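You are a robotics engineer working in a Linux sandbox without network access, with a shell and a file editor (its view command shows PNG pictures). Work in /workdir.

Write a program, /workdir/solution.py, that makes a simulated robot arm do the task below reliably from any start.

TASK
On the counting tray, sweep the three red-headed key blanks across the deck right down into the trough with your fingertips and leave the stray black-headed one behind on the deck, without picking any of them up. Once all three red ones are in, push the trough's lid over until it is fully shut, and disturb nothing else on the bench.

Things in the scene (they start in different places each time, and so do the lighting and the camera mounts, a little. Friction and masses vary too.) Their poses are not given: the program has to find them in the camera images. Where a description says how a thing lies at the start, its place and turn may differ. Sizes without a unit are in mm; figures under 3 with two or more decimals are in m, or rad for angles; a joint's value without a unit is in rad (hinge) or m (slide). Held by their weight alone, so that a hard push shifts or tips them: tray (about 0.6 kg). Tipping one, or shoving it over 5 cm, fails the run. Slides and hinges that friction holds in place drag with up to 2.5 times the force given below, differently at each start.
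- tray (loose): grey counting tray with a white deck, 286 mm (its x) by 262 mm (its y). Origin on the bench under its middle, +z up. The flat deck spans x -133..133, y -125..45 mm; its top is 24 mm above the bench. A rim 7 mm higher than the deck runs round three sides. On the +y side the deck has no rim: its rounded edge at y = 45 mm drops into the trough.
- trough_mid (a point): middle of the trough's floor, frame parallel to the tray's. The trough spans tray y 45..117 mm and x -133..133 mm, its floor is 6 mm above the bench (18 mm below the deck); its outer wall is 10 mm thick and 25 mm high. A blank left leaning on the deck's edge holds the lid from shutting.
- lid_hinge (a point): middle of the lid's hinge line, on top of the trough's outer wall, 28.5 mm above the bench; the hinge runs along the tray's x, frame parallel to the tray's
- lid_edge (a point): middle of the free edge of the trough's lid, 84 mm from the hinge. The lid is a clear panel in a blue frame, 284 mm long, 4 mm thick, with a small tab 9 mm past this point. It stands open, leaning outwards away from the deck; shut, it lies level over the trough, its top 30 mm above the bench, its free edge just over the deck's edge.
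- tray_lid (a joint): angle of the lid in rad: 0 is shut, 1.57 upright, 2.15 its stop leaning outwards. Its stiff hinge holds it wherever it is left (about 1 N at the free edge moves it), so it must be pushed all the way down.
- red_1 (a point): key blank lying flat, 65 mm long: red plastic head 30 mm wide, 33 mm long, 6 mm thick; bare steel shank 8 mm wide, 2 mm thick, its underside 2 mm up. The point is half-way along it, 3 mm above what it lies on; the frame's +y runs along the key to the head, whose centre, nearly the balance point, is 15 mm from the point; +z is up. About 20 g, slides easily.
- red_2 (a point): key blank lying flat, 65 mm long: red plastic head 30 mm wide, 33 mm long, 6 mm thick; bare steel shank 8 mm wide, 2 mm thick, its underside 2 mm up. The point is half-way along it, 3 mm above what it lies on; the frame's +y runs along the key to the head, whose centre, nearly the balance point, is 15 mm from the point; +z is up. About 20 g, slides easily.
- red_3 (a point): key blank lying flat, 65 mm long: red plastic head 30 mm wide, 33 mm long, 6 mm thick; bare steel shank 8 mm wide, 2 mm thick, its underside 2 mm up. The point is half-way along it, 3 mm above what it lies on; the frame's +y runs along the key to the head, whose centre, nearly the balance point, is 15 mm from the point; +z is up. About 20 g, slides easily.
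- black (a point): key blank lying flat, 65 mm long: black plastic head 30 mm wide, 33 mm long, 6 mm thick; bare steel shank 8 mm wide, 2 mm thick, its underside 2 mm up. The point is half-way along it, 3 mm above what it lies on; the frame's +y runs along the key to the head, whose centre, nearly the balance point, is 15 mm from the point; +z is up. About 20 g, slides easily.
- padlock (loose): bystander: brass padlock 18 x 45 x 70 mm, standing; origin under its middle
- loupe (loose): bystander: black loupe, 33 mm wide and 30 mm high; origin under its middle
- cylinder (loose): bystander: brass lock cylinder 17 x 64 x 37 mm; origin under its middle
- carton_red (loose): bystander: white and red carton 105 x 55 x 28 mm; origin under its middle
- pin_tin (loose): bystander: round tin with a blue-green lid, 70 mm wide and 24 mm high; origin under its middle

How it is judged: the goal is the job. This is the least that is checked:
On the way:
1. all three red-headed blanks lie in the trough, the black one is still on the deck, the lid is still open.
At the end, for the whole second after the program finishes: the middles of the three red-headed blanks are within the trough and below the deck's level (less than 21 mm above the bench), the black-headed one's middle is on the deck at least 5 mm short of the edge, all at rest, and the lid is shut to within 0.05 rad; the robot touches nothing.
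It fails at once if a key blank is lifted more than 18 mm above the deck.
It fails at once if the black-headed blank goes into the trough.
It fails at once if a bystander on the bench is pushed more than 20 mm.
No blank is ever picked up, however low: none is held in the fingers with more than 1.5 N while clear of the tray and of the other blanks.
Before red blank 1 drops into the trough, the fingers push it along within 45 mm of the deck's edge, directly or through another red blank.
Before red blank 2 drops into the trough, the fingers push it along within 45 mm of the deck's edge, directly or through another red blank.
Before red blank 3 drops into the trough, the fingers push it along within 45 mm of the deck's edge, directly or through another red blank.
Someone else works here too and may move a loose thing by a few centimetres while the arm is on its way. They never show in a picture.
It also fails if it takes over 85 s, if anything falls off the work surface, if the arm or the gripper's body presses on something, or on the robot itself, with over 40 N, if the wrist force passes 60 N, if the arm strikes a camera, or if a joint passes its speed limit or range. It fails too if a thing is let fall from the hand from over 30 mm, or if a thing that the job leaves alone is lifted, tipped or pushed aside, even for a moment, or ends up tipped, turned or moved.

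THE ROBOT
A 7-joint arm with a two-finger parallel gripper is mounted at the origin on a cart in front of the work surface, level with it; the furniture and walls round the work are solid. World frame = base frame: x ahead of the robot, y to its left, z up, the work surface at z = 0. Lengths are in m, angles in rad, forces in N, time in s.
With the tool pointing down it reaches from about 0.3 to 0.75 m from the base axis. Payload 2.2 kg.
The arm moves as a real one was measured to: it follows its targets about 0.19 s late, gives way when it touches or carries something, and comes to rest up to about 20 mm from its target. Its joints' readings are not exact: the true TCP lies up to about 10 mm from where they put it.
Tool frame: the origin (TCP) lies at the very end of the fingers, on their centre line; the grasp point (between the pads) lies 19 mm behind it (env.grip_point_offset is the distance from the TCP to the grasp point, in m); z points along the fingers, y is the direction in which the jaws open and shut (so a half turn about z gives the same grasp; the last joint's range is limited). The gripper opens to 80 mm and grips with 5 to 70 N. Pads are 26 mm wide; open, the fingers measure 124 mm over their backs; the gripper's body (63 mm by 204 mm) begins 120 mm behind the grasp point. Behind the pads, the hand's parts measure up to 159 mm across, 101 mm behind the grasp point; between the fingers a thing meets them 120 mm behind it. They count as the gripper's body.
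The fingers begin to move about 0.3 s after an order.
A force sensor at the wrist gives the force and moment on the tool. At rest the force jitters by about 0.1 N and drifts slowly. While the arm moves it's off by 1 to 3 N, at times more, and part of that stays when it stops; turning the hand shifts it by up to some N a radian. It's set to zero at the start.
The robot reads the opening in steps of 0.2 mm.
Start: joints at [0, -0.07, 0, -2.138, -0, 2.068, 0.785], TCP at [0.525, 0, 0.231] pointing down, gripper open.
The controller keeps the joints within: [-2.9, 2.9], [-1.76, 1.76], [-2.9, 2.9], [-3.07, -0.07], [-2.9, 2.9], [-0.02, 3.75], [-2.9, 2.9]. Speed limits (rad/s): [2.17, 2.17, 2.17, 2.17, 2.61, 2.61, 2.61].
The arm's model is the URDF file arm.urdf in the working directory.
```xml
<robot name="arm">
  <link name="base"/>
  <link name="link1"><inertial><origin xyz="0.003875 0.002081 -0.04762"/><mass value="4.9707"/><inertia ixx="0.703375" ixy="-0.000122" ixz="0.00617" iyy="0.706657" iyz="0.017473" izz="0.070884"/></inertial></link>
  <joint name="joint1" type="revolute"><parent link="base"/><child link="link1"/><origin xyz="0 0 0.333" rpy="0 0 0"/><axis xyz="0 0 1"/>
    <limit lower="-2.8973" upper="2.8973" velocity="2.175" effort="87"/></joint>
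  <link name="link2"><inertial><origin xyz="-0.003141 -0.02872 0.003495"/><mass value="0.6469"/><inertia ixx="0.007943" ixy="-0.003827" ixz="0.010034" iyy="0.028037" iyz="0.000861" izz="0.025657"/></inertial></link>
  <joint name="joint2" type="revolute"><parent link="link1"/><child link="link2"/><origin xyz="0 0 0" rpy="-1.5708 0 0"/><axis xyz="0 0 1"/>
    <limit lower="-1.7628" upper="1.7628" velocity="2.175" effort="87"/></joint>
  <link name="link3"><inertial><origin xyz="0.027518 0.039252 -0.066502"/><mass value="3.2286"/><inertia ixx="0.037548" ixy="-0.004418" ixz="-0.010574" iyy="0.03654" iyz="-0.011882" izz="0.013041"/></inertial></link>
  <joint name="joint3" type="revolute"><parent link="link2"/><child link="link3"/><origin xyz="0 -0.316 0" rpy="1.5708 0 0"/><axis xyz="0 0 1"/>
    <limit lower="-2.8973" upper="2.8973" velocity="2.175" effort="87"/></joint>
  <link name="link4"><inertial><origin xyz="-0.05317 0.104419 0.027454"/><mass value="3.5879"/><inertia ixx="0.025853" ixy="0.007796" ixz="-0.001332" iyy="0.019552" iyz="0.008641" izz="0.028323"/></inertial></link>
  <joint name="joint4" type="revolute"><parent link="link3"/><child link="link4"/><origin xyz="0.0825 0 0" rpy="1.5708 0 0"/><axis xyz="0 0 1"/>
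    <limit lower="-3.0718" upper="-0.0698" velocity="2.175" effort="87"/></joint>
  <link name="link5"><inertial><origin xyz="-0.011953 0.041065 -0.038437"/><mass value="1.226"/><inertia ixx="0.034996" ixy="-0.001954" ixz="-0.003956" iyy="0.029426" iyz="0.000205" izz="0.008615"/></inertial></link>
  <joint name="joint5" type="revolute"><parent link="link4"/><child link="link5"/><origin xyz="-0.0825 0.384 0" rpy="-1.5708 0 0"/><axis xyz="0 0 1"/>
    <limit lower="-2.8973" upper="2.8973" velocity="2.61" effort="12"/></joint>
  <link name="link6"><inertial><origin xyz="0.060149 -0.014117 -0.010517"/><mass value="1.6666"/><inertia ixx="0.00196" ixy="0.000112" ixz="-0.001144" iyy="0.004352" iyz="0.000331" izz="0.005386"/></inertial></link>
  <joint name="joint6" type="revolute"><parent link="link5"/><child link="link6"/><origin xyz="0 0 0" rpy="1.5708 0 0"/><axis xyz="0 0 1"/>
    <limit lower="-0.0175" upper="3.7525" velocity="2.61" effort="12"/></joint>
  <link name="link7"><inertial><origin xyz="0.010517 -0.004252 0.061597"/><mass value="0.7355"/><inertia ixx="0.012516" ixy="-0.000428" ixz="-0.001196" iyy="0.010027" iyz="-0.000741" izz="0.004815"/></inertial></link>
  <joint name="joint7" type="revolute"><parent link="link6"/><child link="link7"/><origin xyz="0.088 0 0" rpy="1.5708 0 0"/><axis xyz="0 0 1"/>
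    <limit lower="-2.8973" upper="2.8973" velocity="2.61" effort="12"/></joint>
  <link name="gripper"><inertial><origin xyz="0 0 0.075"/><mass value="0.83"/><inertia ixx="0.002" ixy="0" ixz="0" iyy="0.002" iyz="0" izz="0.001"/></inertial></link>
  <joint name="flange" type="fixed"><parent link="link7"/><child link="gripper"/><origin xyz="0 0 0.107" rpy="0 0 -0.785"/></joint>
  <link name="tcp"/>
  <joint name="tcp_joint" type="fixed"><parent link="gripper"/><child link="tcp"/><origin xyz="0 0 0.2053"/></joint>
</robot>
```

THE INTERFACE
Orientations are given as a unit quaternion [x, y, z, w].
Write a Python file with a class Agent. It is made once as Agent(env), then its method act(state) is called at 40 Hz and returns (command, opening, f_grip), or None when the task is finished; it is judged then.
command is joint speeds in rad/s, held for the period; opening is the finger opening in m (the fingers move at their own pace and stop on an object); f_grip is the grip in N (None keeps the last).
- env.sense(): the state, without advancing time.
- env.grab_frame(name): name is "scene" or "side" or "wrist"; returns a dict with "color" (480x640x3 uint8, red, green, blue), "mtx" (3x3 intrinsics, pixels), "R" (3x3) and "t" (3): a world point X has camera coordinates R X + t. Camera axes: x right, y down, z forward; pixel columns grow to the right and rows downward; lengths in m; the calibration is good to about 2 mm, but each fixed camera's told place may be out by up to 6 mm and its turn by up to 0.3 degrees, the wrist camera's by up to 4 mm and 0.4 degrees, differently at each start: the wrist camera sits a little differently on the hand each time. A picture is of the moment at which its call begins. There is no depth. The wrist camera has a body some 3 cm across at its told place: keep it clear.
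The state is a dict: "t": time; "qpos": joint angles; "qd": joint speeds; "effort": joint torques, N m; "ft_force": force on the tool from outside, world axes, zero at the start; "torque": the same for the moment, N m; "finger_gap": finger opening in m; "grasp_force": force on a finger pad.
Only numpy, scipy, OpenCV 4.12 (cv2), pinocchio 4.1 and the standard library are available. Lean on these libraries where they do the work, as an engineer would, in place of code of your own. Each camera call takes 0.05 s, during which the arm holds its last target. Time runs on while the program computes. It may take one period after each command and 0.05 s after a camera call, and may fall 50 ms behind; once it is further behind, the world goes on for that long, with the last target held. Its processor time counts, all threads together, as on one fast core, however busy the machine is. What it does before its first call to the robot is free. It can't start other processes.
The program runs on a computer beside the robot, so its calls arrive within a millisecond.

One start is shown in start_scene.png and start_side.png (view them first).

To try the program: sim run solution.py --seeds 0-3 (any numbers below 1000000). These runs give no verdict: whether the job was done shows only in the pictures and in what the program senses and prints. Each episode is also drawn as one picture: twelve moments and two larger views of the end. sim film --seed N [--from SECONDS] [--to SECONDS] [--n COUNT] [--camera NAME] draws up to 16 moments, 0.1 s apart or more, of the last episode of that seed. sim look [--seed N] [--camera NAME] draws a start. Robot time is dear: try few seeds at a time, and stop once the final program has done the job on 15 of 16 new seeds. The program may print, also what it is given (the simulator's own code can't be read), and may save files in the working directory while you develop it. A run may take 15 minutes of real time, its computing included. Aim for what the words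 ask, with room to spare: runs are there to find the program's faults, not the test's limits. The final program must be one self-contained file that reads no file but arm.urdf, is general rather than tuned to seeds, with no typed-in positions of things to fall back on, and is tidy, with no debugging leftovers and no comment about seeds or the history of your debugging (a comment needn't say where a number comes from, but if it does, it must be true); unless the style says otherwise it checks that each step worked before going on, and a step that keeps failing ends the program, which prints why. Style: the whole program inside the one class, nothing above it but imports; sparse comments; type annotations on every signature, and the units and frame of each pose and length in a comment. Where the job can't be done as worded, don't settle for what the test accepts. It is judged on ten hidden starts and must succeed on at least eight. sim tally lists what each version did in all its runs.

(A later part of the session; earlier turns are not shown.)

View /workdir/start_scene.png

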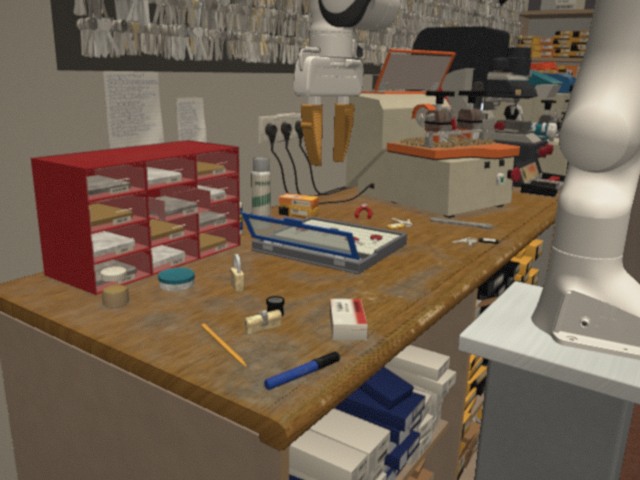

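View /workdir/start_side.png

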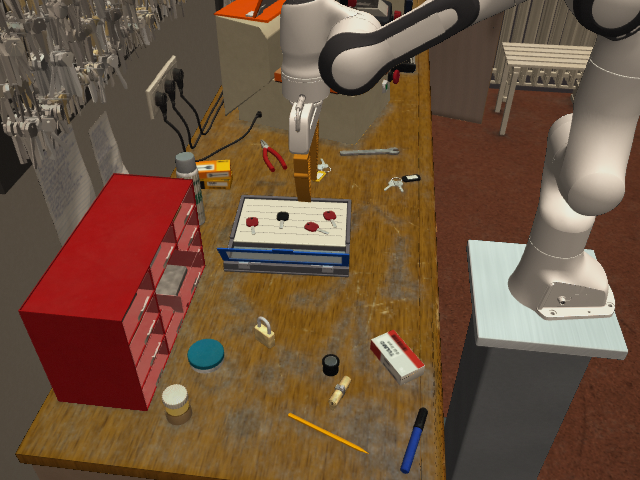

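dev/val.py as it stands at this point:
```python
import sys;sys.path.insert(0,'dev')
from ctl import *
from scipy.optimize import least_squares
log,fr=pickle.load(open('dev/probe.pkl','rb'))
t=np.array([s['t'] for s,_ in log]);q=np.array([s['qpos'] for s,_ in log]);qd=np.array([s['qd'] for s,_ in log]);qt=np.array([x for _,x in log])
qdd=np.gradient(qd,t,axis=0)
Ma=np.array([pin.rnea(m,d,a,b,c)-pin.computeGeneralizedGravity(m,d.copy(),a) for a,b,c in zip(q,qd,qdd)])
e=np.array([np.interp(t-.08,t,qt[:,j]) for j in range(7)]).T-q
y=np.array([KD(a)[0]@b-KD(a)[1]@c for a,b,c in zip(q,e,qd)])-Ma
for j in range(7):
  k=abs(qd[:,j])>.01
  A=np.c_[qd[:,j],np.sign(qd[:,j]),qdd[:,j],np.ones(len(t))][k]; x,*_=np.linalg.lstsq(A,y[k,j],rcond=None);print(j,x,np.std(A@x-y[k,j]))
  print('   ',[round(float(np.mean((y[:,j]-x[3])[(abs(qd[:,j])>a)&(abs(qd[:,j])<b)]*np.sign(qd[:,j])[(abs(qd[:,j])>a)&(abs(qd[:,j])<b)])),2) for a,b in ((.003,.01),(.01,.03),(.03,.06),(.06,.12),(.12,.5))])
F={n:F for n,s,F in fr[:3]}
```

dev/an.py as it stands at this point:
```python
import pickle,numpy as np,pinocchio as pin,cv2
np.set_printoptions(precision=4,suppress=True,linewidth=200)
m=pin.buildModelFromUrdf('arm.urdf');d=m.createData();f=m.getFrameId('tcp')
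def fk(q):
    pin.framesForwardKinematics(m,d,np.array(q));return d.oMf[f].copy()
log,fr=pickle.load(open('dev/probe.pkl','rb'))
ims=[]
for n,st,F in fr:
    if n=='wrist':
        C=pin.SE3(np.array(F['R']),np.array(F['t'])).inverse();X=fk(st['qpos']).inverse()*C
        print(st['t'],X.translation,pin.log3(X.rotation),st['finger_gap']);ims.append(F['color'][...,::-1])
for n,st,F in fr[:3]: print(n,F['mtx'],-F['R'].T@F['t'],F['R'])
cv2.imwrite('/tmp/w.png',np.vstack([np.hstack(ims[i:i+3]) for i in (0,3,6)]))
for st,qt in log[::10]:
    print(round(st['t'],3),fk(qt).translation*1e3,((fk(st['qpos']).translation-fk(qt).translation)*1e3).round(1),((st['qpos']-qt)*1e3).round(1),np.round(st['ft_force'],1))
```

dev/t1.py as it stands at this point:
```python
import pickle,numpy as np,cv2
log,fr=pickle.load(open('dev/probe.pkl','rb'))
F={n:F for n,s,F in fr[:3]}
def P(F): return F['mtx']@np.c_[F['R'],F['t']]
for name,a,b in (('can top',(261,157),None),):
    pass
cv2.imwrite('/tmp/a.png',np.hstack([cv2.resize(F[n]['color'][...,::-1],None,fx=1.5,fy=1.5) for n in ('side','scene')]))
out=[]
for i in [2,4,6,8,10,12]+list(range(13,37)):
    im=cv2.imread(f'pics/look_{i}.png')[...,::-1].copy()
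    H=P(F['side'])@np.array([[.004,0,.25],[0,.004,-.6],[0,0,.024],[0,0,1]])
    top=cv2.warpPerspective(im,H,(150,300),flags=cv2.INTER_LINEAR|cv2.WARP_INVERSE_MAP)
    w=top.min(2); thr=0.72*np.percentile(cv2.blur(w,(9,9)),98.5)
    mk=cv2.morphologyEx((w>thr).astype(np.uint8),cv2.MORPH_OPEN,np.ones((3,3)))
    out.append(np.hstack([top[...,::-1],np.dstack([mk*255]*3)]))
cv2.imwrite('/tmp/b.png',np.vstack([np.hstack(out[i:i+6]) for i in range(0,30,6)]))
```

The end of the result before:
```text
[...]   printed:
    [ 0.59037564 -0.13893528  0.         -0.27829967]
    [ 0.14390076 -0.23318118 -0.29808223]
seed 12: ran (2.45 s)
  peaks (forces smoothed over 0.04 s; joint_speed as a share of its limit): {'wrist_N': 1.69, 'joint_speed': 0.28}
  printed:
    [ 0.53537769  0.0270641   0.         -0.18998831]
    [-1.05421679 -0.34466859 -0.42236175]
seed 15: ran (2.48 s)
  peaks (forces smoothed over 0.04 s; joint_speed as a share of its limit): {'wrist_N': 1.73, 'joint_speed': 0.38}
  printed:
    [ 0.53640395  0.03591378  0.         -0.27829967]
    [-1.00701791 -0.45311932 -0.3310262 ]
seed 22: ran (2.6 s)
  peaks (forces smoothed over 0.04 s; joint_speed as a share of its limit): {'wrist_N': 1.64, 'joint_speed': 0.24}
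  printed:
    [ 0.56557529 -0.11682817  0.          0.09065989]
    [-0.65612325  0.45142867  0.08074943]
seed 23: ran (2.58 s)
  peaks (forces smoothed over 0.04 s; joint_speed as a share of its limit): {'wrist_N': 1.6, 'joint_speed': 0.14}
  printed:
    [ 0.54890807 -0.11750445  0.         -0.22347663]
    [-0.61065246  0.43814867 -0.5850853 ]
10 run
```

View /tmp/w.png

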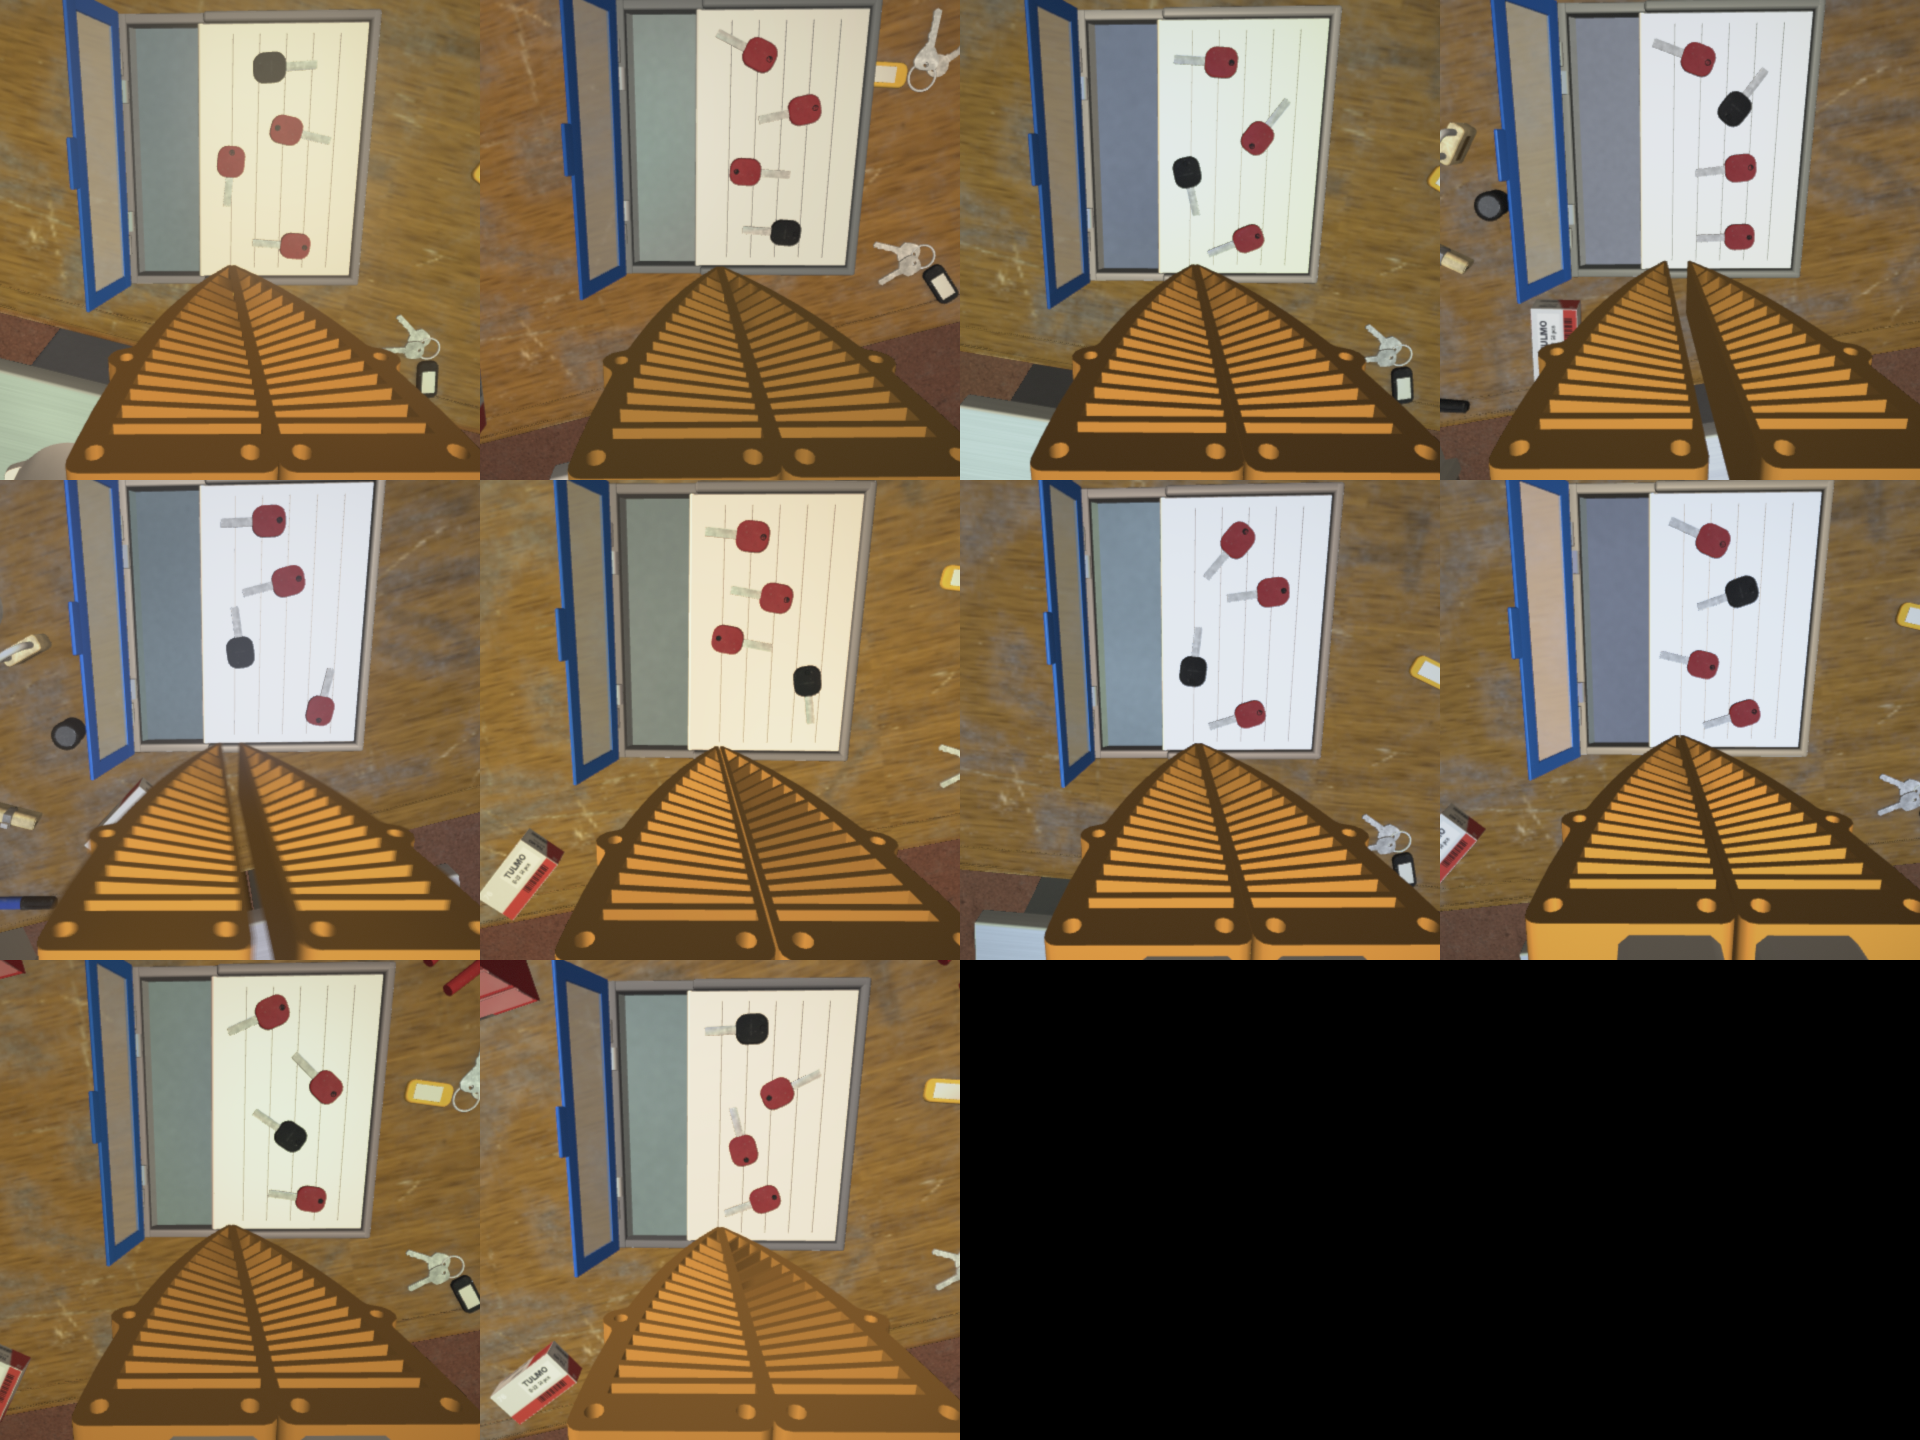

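```bash
cd /workdir; cat > dev/perc.py <<'E'

    def to_tray(self, tray, point):
        return self.rot(-tray[3]) @ (point[:2] - tray[:2])

    def project(self, frame, points):
        pixels = (points @ frame["R"].T + frame["t"]) @ frame["mtx"].T
        return pixels[..., :2] / pixels[..., 2:]

    def sample(self, image, pixels):
        grid = pixels.reshape(len(pixels), -1, 2).astype(np.float32)
        return cv2.remap(image, grid, None, cv2.INTER_LINEAR).reshape(pixels.shape[:-1] + image.shape[2:])

    def fit_deck(self, frame, tray, free_height):
        along = np.linspace(0.05, 0.95, 30)[:, None]
        corners = np.array([[-0.133, -0.125], [0.133, -0.125], [0.133, 0.045], [-0.133, 0.045]])
        points = np.vstack([corners[i] + along * (corners[(i + 1) % 4] - corners[i]) for i in range(4)])
        normals = np.repeat([[0, -1], [1, 0], [0, 1], [-1, 0]], len(along), axis=0)
        offsets = np.arange(-0.009, 0.0091, 0.0005)
        probes = (points[:, None] + normals[:, None] * offsets[:, None]) @ self.rot(tray[3]).T + tray[:2]
        deck_z = tray[2] + self.DECK_Z
        pixels = self.project(frame, np.dstack([probes, np.full(probes.shape[:2], deck_z)]))
        white = self.sample(frame["color"].min(axis=2).astype(np.float32), pixels)
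        seen = self.sample(frame["clear"], pixels).all(axis=1)
        drop = np.maximum(-ndimage.gaussian_filter1d(white, 1.5, axis=1, order=1), 0)
        drop *= drop > 0.6 * drop.max(axis=1, keepdims=True)
        shift = (drop * offsets).sum(axis=1) / (drop.sum(axis=1) + 1e-6)
        bright = white[:, :4].mean(axis=1)
        good = seen & (bright > 0.7 * np.percentile(bright, 90)) & (white.min(axis=1) < 0.8 * bright)
        camera = -frame["R"].T @ frame["t"]
        found = (points + normals * shift[:, None]) @ self.rot(tray[3]).T + tray[:2]

        def gaps(change):
            moved = tray + change
            on_plane = camera[:2] + (found - camera[:2]) * (1 - change[2] / (camera[2] - deck_z))
            return (((on_plane - moved[:2]) @ self.rot(moved[3]) - points) * normals).sum(axis=1)

        prior = np.array([0.05, 0.05, 0.02 if free_height else 5.0, 0.01])
        fit = optimize.least_squares(lambda c: np.r_[gaps(c)[good], prior * c], np.zeros(4), loss="soft_l1", f_scale=0.0005)
        self.dbg=(gaps(fit.x)*np.where(good,1,np.nan)).reshape(4,-1)
        return tray + fit.x, (good & (abs(gaps(fit.x)) < 0.002)).sum() / max(seen.sum(), 1)

    def wrist_frame(self, frame=None, q=None):
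        if frame is None:
            q = self.env.sense()["qpos"]
            frame = self.env.grab_frame("wrist")
        frame = dict(frame, tool=self.fk(q))
        frame["t"] = frame["t"] + self.camera_shift
        side = np.array([[0.015, 0.005, 0.002], [0.015, 0.016, -0.025], [0.015, 0.028, -0.07], [0.015, 0.036, -0.13]])
        outline = np.vstack([side, side[::-1] * [1, -1, 1]]) @ frame["tool"].rotation.T + frame["tool"].translation
        clear = np.ones(frame["color"].shape[:2], np.uint8)
        frame["clear"] = cv2.fillPoly(clear, [self.project(frame, outline).round().astype(np.int32)], 0)
        return frame

    def find_blanks(self, frame, tray):
        corner, size, step = np.array([-0.14, -0.13]), (281, 256), 0.001
        xs, ys = np.meshgrid(corner[0] + step * np.arange(size[0]), corner[1] + step * np.arange(size[1]))
        z = self.DECK_Z + 0.004
        top = self.top_view(frame, tray, corner, size, z, step).astype(np.float32)
        clear = self.top_view(dict(frame, color=frame["clear"]), tray, corner, size, z, step) > 0
        inside = clear & (abs(xs) < 0.133) & (ys > -0.125) & (ys < 0.119)
        top /= np.median(top[inside & (ys < 0.04)], axis=0)
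        r, g, b = top.transpose(2, 0, 1)
        red = inside & (r > 1.3 * g) & (r - g > 0.08) & (g - b < 0.3 * (r - g))
        dark = inside & (ys < 0.043) & (top.max(axis=2) < 0.62) & (r - g < 0.08)
        found = []
        for mask, count in ((red, 3), (dark, 1)):
            mask = ndimage.binary_fill_holes(mask).astype(np.float32)
            disc = cv2.getStructuringElement(cv2.MORPH_ELLIPSE, (29, 29)).astype(np.float32)
            cover = cv2.filter2D(mask, -1, disc / disc.sum(), borderType=cv2.BORDER_CONSTANT)
            blanks = []
            for _ in range(count):
                row, col = np.unravel_index(cover.argmax(), cover.shape)
                if cover[row, col] < 0.35:
                    break
                head = np.array([xs[row, col], ys[row, col]])
                near = (np.hypot(xs - head[0], ys - head[1]) < 0.0205) & (mask > 0)
                head = np.array([xs[near].mean(), ys[near].mean()])
                blanks.append(np.r_[head, self.shank_angle(top, (head - corner) / step, count > 1)])
                mask[near] = 0
                cover = cv2.filter2D(mask, -1, disc / disc.sum(), borderType=cv2.BORDER_CONSTANT)
            found.append(np.array(blanks).reshape(-1, 3))
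        self.top=top
        return found

    def shank_angle(self, top, head, has_hole):
        angles = np.radians(np.arange(0, 360, 1.0))
        ahead = np.c_[np.cos(angles), np.sin(angles)][:, None, None]
        left = ahead[..., ::-1] * [-1, 1]
        reach = np.arange(20, 47, 2.0)[:, None, None]
        across = np.array([-7.5, -5.5, -2.7, -1, 1, 2.7, 5.5, 7.5])[:, None]
        strip = self.sample(top, head + ahead * reach + left * across)
        middle = np.median(strip[:, :, 2:6], axis=2) / 2 + strip[:, :, 2:6].mean(axis=2) / 2
        one, other = middle - strip[:, :, :2].mean(axis=2), middle - strip[:, :, 6:].mean(axis=2)
        ridge = np.minimum(np.linalg.norm(one, axis=2), np.linalg.norm(other, axis=2)) * ((one * other).sum(axis=2) > 0)
        score = np.tanh(ridge / 0.15).mean(axis=1)
        if has_hole:
            ring = self.sample(top[..., 0], head - ahead[:, 0] * np.array([[9.0], [10], [11]])).mean(axis=1)
            hole = ndimage.gaussian_filter1d(np.clip(1 - ring / np.median(ring), 0, 1), 8, mode="wrap")
            rough = score + 2 * hole
        else:
            rough = score
        window = (rough.argmax() + np.arange(-12, 13))
        weight = np.maximum(score[window % 360] - 0.6 * score[window % 360].max(), 0) + 1e-9
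        self.sc=(score.max(),np.sort(np.roll(score,-rough.argmax())[20:-20])[-1],hole.max() if has_hole else 0)
        print(np.round(self.sc,2),end=' ')
        return np.radians(weight @ window / weight.sum())

    def calibrate_tip(self, frame):
        corner = frame["tool"].act(np.array([0.013, 0.0, 0.0]))
        told = self.project(frame, corner)
        left, top = (told - [30, 22]).round().astype(int)
        patch = frame["color"][top : top + 44, left : left + 60].astype(np.float32)
        r, g, b = (patch / np.percentile(patch[:10], 75, axis=(0, 1))).transpose(2, 0, 1)
        finger = (g < 0.65) & (b < 0.8 * g)
        labels, count = ndimage.label(finger)
        if count == 0: return None
        rows, cols = np.nonzero(labels == np.bincount(labels[finger]).argmax())
        tip = np.array([cols[rows <= rows.min() + 2].mean() + left, rows.min() + top])
        depth = (frame["R"] @ corner + frame["t"])[2]
        self.tip=(told,tip)
        return np.r_[(tip - told) * depth / frame["mtx"][0, 0], 0.0]
E
cat > dev/t2.py <<'E'
import pickle,glob,time
exec(open('dev/base.py').read()+open('dev/perc.py').read())
np.set_printoptions(precision=4,suppress=True,linewidth=200)
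A=Agent.__new__(Agent);A.model=pin.buildModelFromUrdf('arm.urdf');A.data=A.model.createData();A.tcp_id=A.model.getFrameId('tcp');A.camera_shift=np.zeros(3)
out=[]
D=[pickle.load(open(f,'rb')) for f in sorted(glob.glob('dev/ov_*'))]
log,fr=pickle.load(open('dev/probe.pkl','rb'))
W=[(s,F) for n,s,F in fr if n=='wrist']
tr3=A.find_tray(fr[1][2])
for i in (1,2,3,5,8): D.append((None,tr3,W[i][1],W[i][0]))
for s,tray,w,st in D:
    t0=time.time()
    F=A.wrist_frame(w,st['qpos']); t=A.find_tray(F) if s else tray
    t,ok=A.fit_deck(F,t,True);t,ok=A.fit_deck(F,t,True)
    R,B=A.find_blanks(F,t);dt=time.time()-t0
    print('\n',t,(t-tray)*1e3,round(ok,2),np.nanmedian(A.dbg,1)*1e3,round(dt,3),A.calibrate_tip(F)*1e3,A.tip)
    im=cv2.resize(np.clip(A.top*220,0,255).astype(np.uint8)[...,::-1],None,fx=1.4,fy=1.4)
    for k in list(R)+list(B):
        for c,wh in ((0,(33,30)),(32,(32,8))):
            p=(k[:2]*1e3+[140,130]+c*np.array([np.cos(k[2]),np.sin(k[2])])+.5)*1.4-.5
            cv2.polylines(im,[(cv2.boxPoints((tuple(p),(wh[0]*1.4,wh[1]*1.4),np.degrees(k[2])))*8).astype(np.int32)],True,(0,200,0),1,cv2.LINE_AA,3)
    out.append(im)
cv2.imwrite('/tmp/w.png',np.vstack([np.hstack(out[i:i+5]) for i in (0,5,10)]))
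F=A.wrist_frame(W[3][1],W[3][0]['qpos']);cv2.imwrite('/tmp/a.png',(F['color']*(0.5+0.5*F['clear'][...,None]))[...,::-1])
S=fr[1][2]
for px in ((217,581),(312,372),(305,305)):
    C=-S['R'].T@S['t'];r=S['R'].T@np.linalg.solve(S['mtx'],[px[0]/1.5,px[1]/1.5,1]);print(C-r*C[2]/r[2])
E
python3 dev/t2.py 2>&1 | grep -v Warn
```

View /tmp/w.png

View /tmp/a.png

```text
  print('\n',t,(t-tray)*1e3,round(ok,2),np.nanmedian(A.dbg,1)*1e3,round(dt,3),A.calibrate_tip(F)*1e3,A.tip)
[ WARN:0@5.032] global loadsave.cpp:1063 imwrite_ Unsupported depth image for selected encoder is fallbacked to CV_8U.
[0.78 0.25 0.28] [0.87 0.25 0.25] [0.85 0.27 0.31] [0.88 0.18 0.  ] 
 [ 0.4928 -0.1095  0.003   0.2799] [  0.4967 -11.4312   2.9817   8.9699] 1.0 [ 0.0304 -0.0206 -0.009  -0.0336] 0.268 [-1.8826  2.1448  0.    ] (array([355.466 , 261.4817]), array([351.5, 266. ]))
[0.88 0.42 0.22] [0.88 0.4  0.28] [0.89 0.3  0.5 ] [0.85 0.28 0.  ] 
 [ 0.5228 -0.1996  0.0032 -0.2826] [ 9.0265 -4.2497  3.2258  1.8258] 0.24 [-0.0424     nan     nan -0.0042] 0.249 [2.0042 2.6202 0.    ] (array([355.4853, 261.4805]), array([359.7073, 267.    ]))
[0.96 0.15 0.45] [0.95 0.16 0.46] [0.97 0.18 0.52] [0.97 0.15 0.  ] 
 [ 0.5293 -0.1108  0.0051  0.179 ] [ 1.897  -9.4624  5.0756  7.3454] 1.0 [ 0.2148 -0.232   0.2264 -0.2899] 0.252 [-0.2581  1.66    0.    ] (array([355.4883, 261.5025]), array([354.9444, 265.    ]))
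[0.96 0.28 0.48] [0.96 0.24 0.18] [0.97 0.24 0.21] [0.95 0.19 0.  ] 
 [ 0.5387  0.0121  0.0063 -0.1874] [  3.3679 -14.9269   6.3143   2.6222] 1.0 [ 0.264  -0.2312  0.2438 -0.3871] 0.241 [0.6813 0.2318 0.    ] (array([355.465 , 261.5117]), array([356.9, 262. ]))
[0.94 0.26 0.31] [0.97 0.11 0.43] [0.96 0.13 0.35] [0.96 0.14 0.  ] 
 [ 0.546   0.0174  0.0086 -0.2689] [  9.6053 -18.5585   8.5991   9.3689] 1.0 [ 0.0203     nan -0.0062  0.0262] 0.245 [-9.0163  1.1915  0.    ] (array([355.4577, 261.4897]), array([336.4615, 264.    ]))
[0.89 0.3  0.33] [0.9  0.35 0.32] [0.87 0.28 0.57] [0.88 0.32 0.  ] 
 [ 0.548  -0.1394  0.0087 -0.2248] [ -0.9242 -21.8806   8.6621  -1.2816] 1.0 [ 0.5072 -0.2081  0.4892 -1.0127] 0.255 [1.7982 2.6272 0.    ] (array([355.5196, 261.4656]), array([359.3077, 267.    ]))
[0.95 0.18 0.22] [0.97 0.2  0.41] [0.97 0.24 0.54] [0.96 0.19 0.  ] 
 [ 0.5698 -0.1298  0.004   0.1043] [  4.2417 -12.9324   4.0176  13.6076] 1.0 [ 0.3196 -0.2285  0.4521 -0.761 ] 0.238 [1.3933 1.18   0.    ] (array([355.4434, 261.5144]), array([358.3784, 264.    ]))
[0.96 0.2  0.38] [0.97 0.15 0.23] [0.97 0.15 0.46] [0.96 0.18 0.  ] 
 [ 0.5709 -0.1436  0.004  -0.1237] [  3.9014 -22.6117   4.0432   5.1984] 1.0 [ 0.4374 -0.2096  0.4127 -0.4734] 0.239 [ 2.0402 -2.6181  0.    ] (array([355.5163, 261.5147]), array([359.814, 256.   ]))
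[0.98 0.28 0.42] [0.95 0.28 0.51] [0.97 0.29 0.47] [0.98 0.29 0.  ] 
 [ 0.5671 -0.1983  0.0015 -0.2017] [ -0.8311 -26.2108   1.5381   9.406 ] 1.0 [ 0.2221 -0.2316  0.1026 -0.2523] 0.251 [-1.9728  1.646   0.    ] (array([355.5628, 261.532 ]), array([351.4062, 265.    ]))
[0.83 0.34 0.58] [0.81 0.37 0.55] [0.86 0.36 0.53] [0.88 0.34 0.  ] 
 [ 0.5756 -0.1565  0.0049 -0.275 ] [-14.8198 -17.5732   4.9354   3.2598] 1.0 [ 0.3435 -0.2249  0.4361 -1.3604] 0.234 [2.0739 2.6243 0.    ] (array([355.5372, 261.4714]), array([359.9062, 267.    ]))
[0.92 0.23 0.32] [0.93 0.22 0.57] [0.26 0.15 0.99] [0.97 0.27 0.  ] 
 [ 0.5459 -0.1686  0.0053  0.0592] [ 0.9357 -1.7583  5.3301 12.3289] 1.0 [-0.0442     nan -0.0023 -0.0013] 0.247 [1.0702 0.7205 0.    ] (array([355.4753, 261.4823]), array([357.7297, 263.    ]))
[0.83 0.25 0.25] [0.83 0.24 0.59] [0.96 0.22 0.  ] 
 [ 0.5476 -0.1633  0.0057  0.0642] [ 2.648   3.5342  5.694  17.3297] 1.0 [-0.0128     nan -0.0089 -0.0799] 0.183 [0.939  0.7249 0.    ] (array([355.5218, 261.4729]), array([357.5, 263. ]))
[0.91 0.23 0.39] [0.28 0.17 1.  ] [0.98 0.24 0.  ] 
 [ 0.546  -0.1618  0.0039  0.0672] [ 1.0273  4.9499  3.9112 20.3222] 1.0 [-0.0291     nan -0.0284  0.0004] 0.165 [1.0554 0.7198 0.    ] (array([355.491 , 261.4838]), array([357.7143, 263.    ]))
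[0.92 0.27 0.28] [0.28 0.28 0.73] [0.98 0.24 0.  ] 
 [ 0.5459 -0.1617  0.0039  0.0674] [ 1.0017  5.055   3.9296 20.5566] 1.0 [ 0.0016     nan -0.0226 -0.0181] 0.201 [0.986  0.7101 0.    ] (array([355.5404, 261.504 ]), array([357.6176, 263.    ]))
[0.76 0.32 0.55] [0.58 0.57 0.41] [0.82 0.82 0.43] [0.95 0.67 0.  ] 
 [ 0.5442 -0.167   0.0033  0.0657] [-0.7616 -0.2158  3.3153 18.8521] 0.9 [-6.6681  0.0118  0.001  -0.0397] 0.21 [-8.5401  0.6957  0.    ] (array([355.5259, 261.5342]), array([337.5333, 263.    ]))
[0.7619 0.4131 0.    ]
[0.7605 0.0164 0.    ]
[ 0.8224 -0.1465  0.    ]
```

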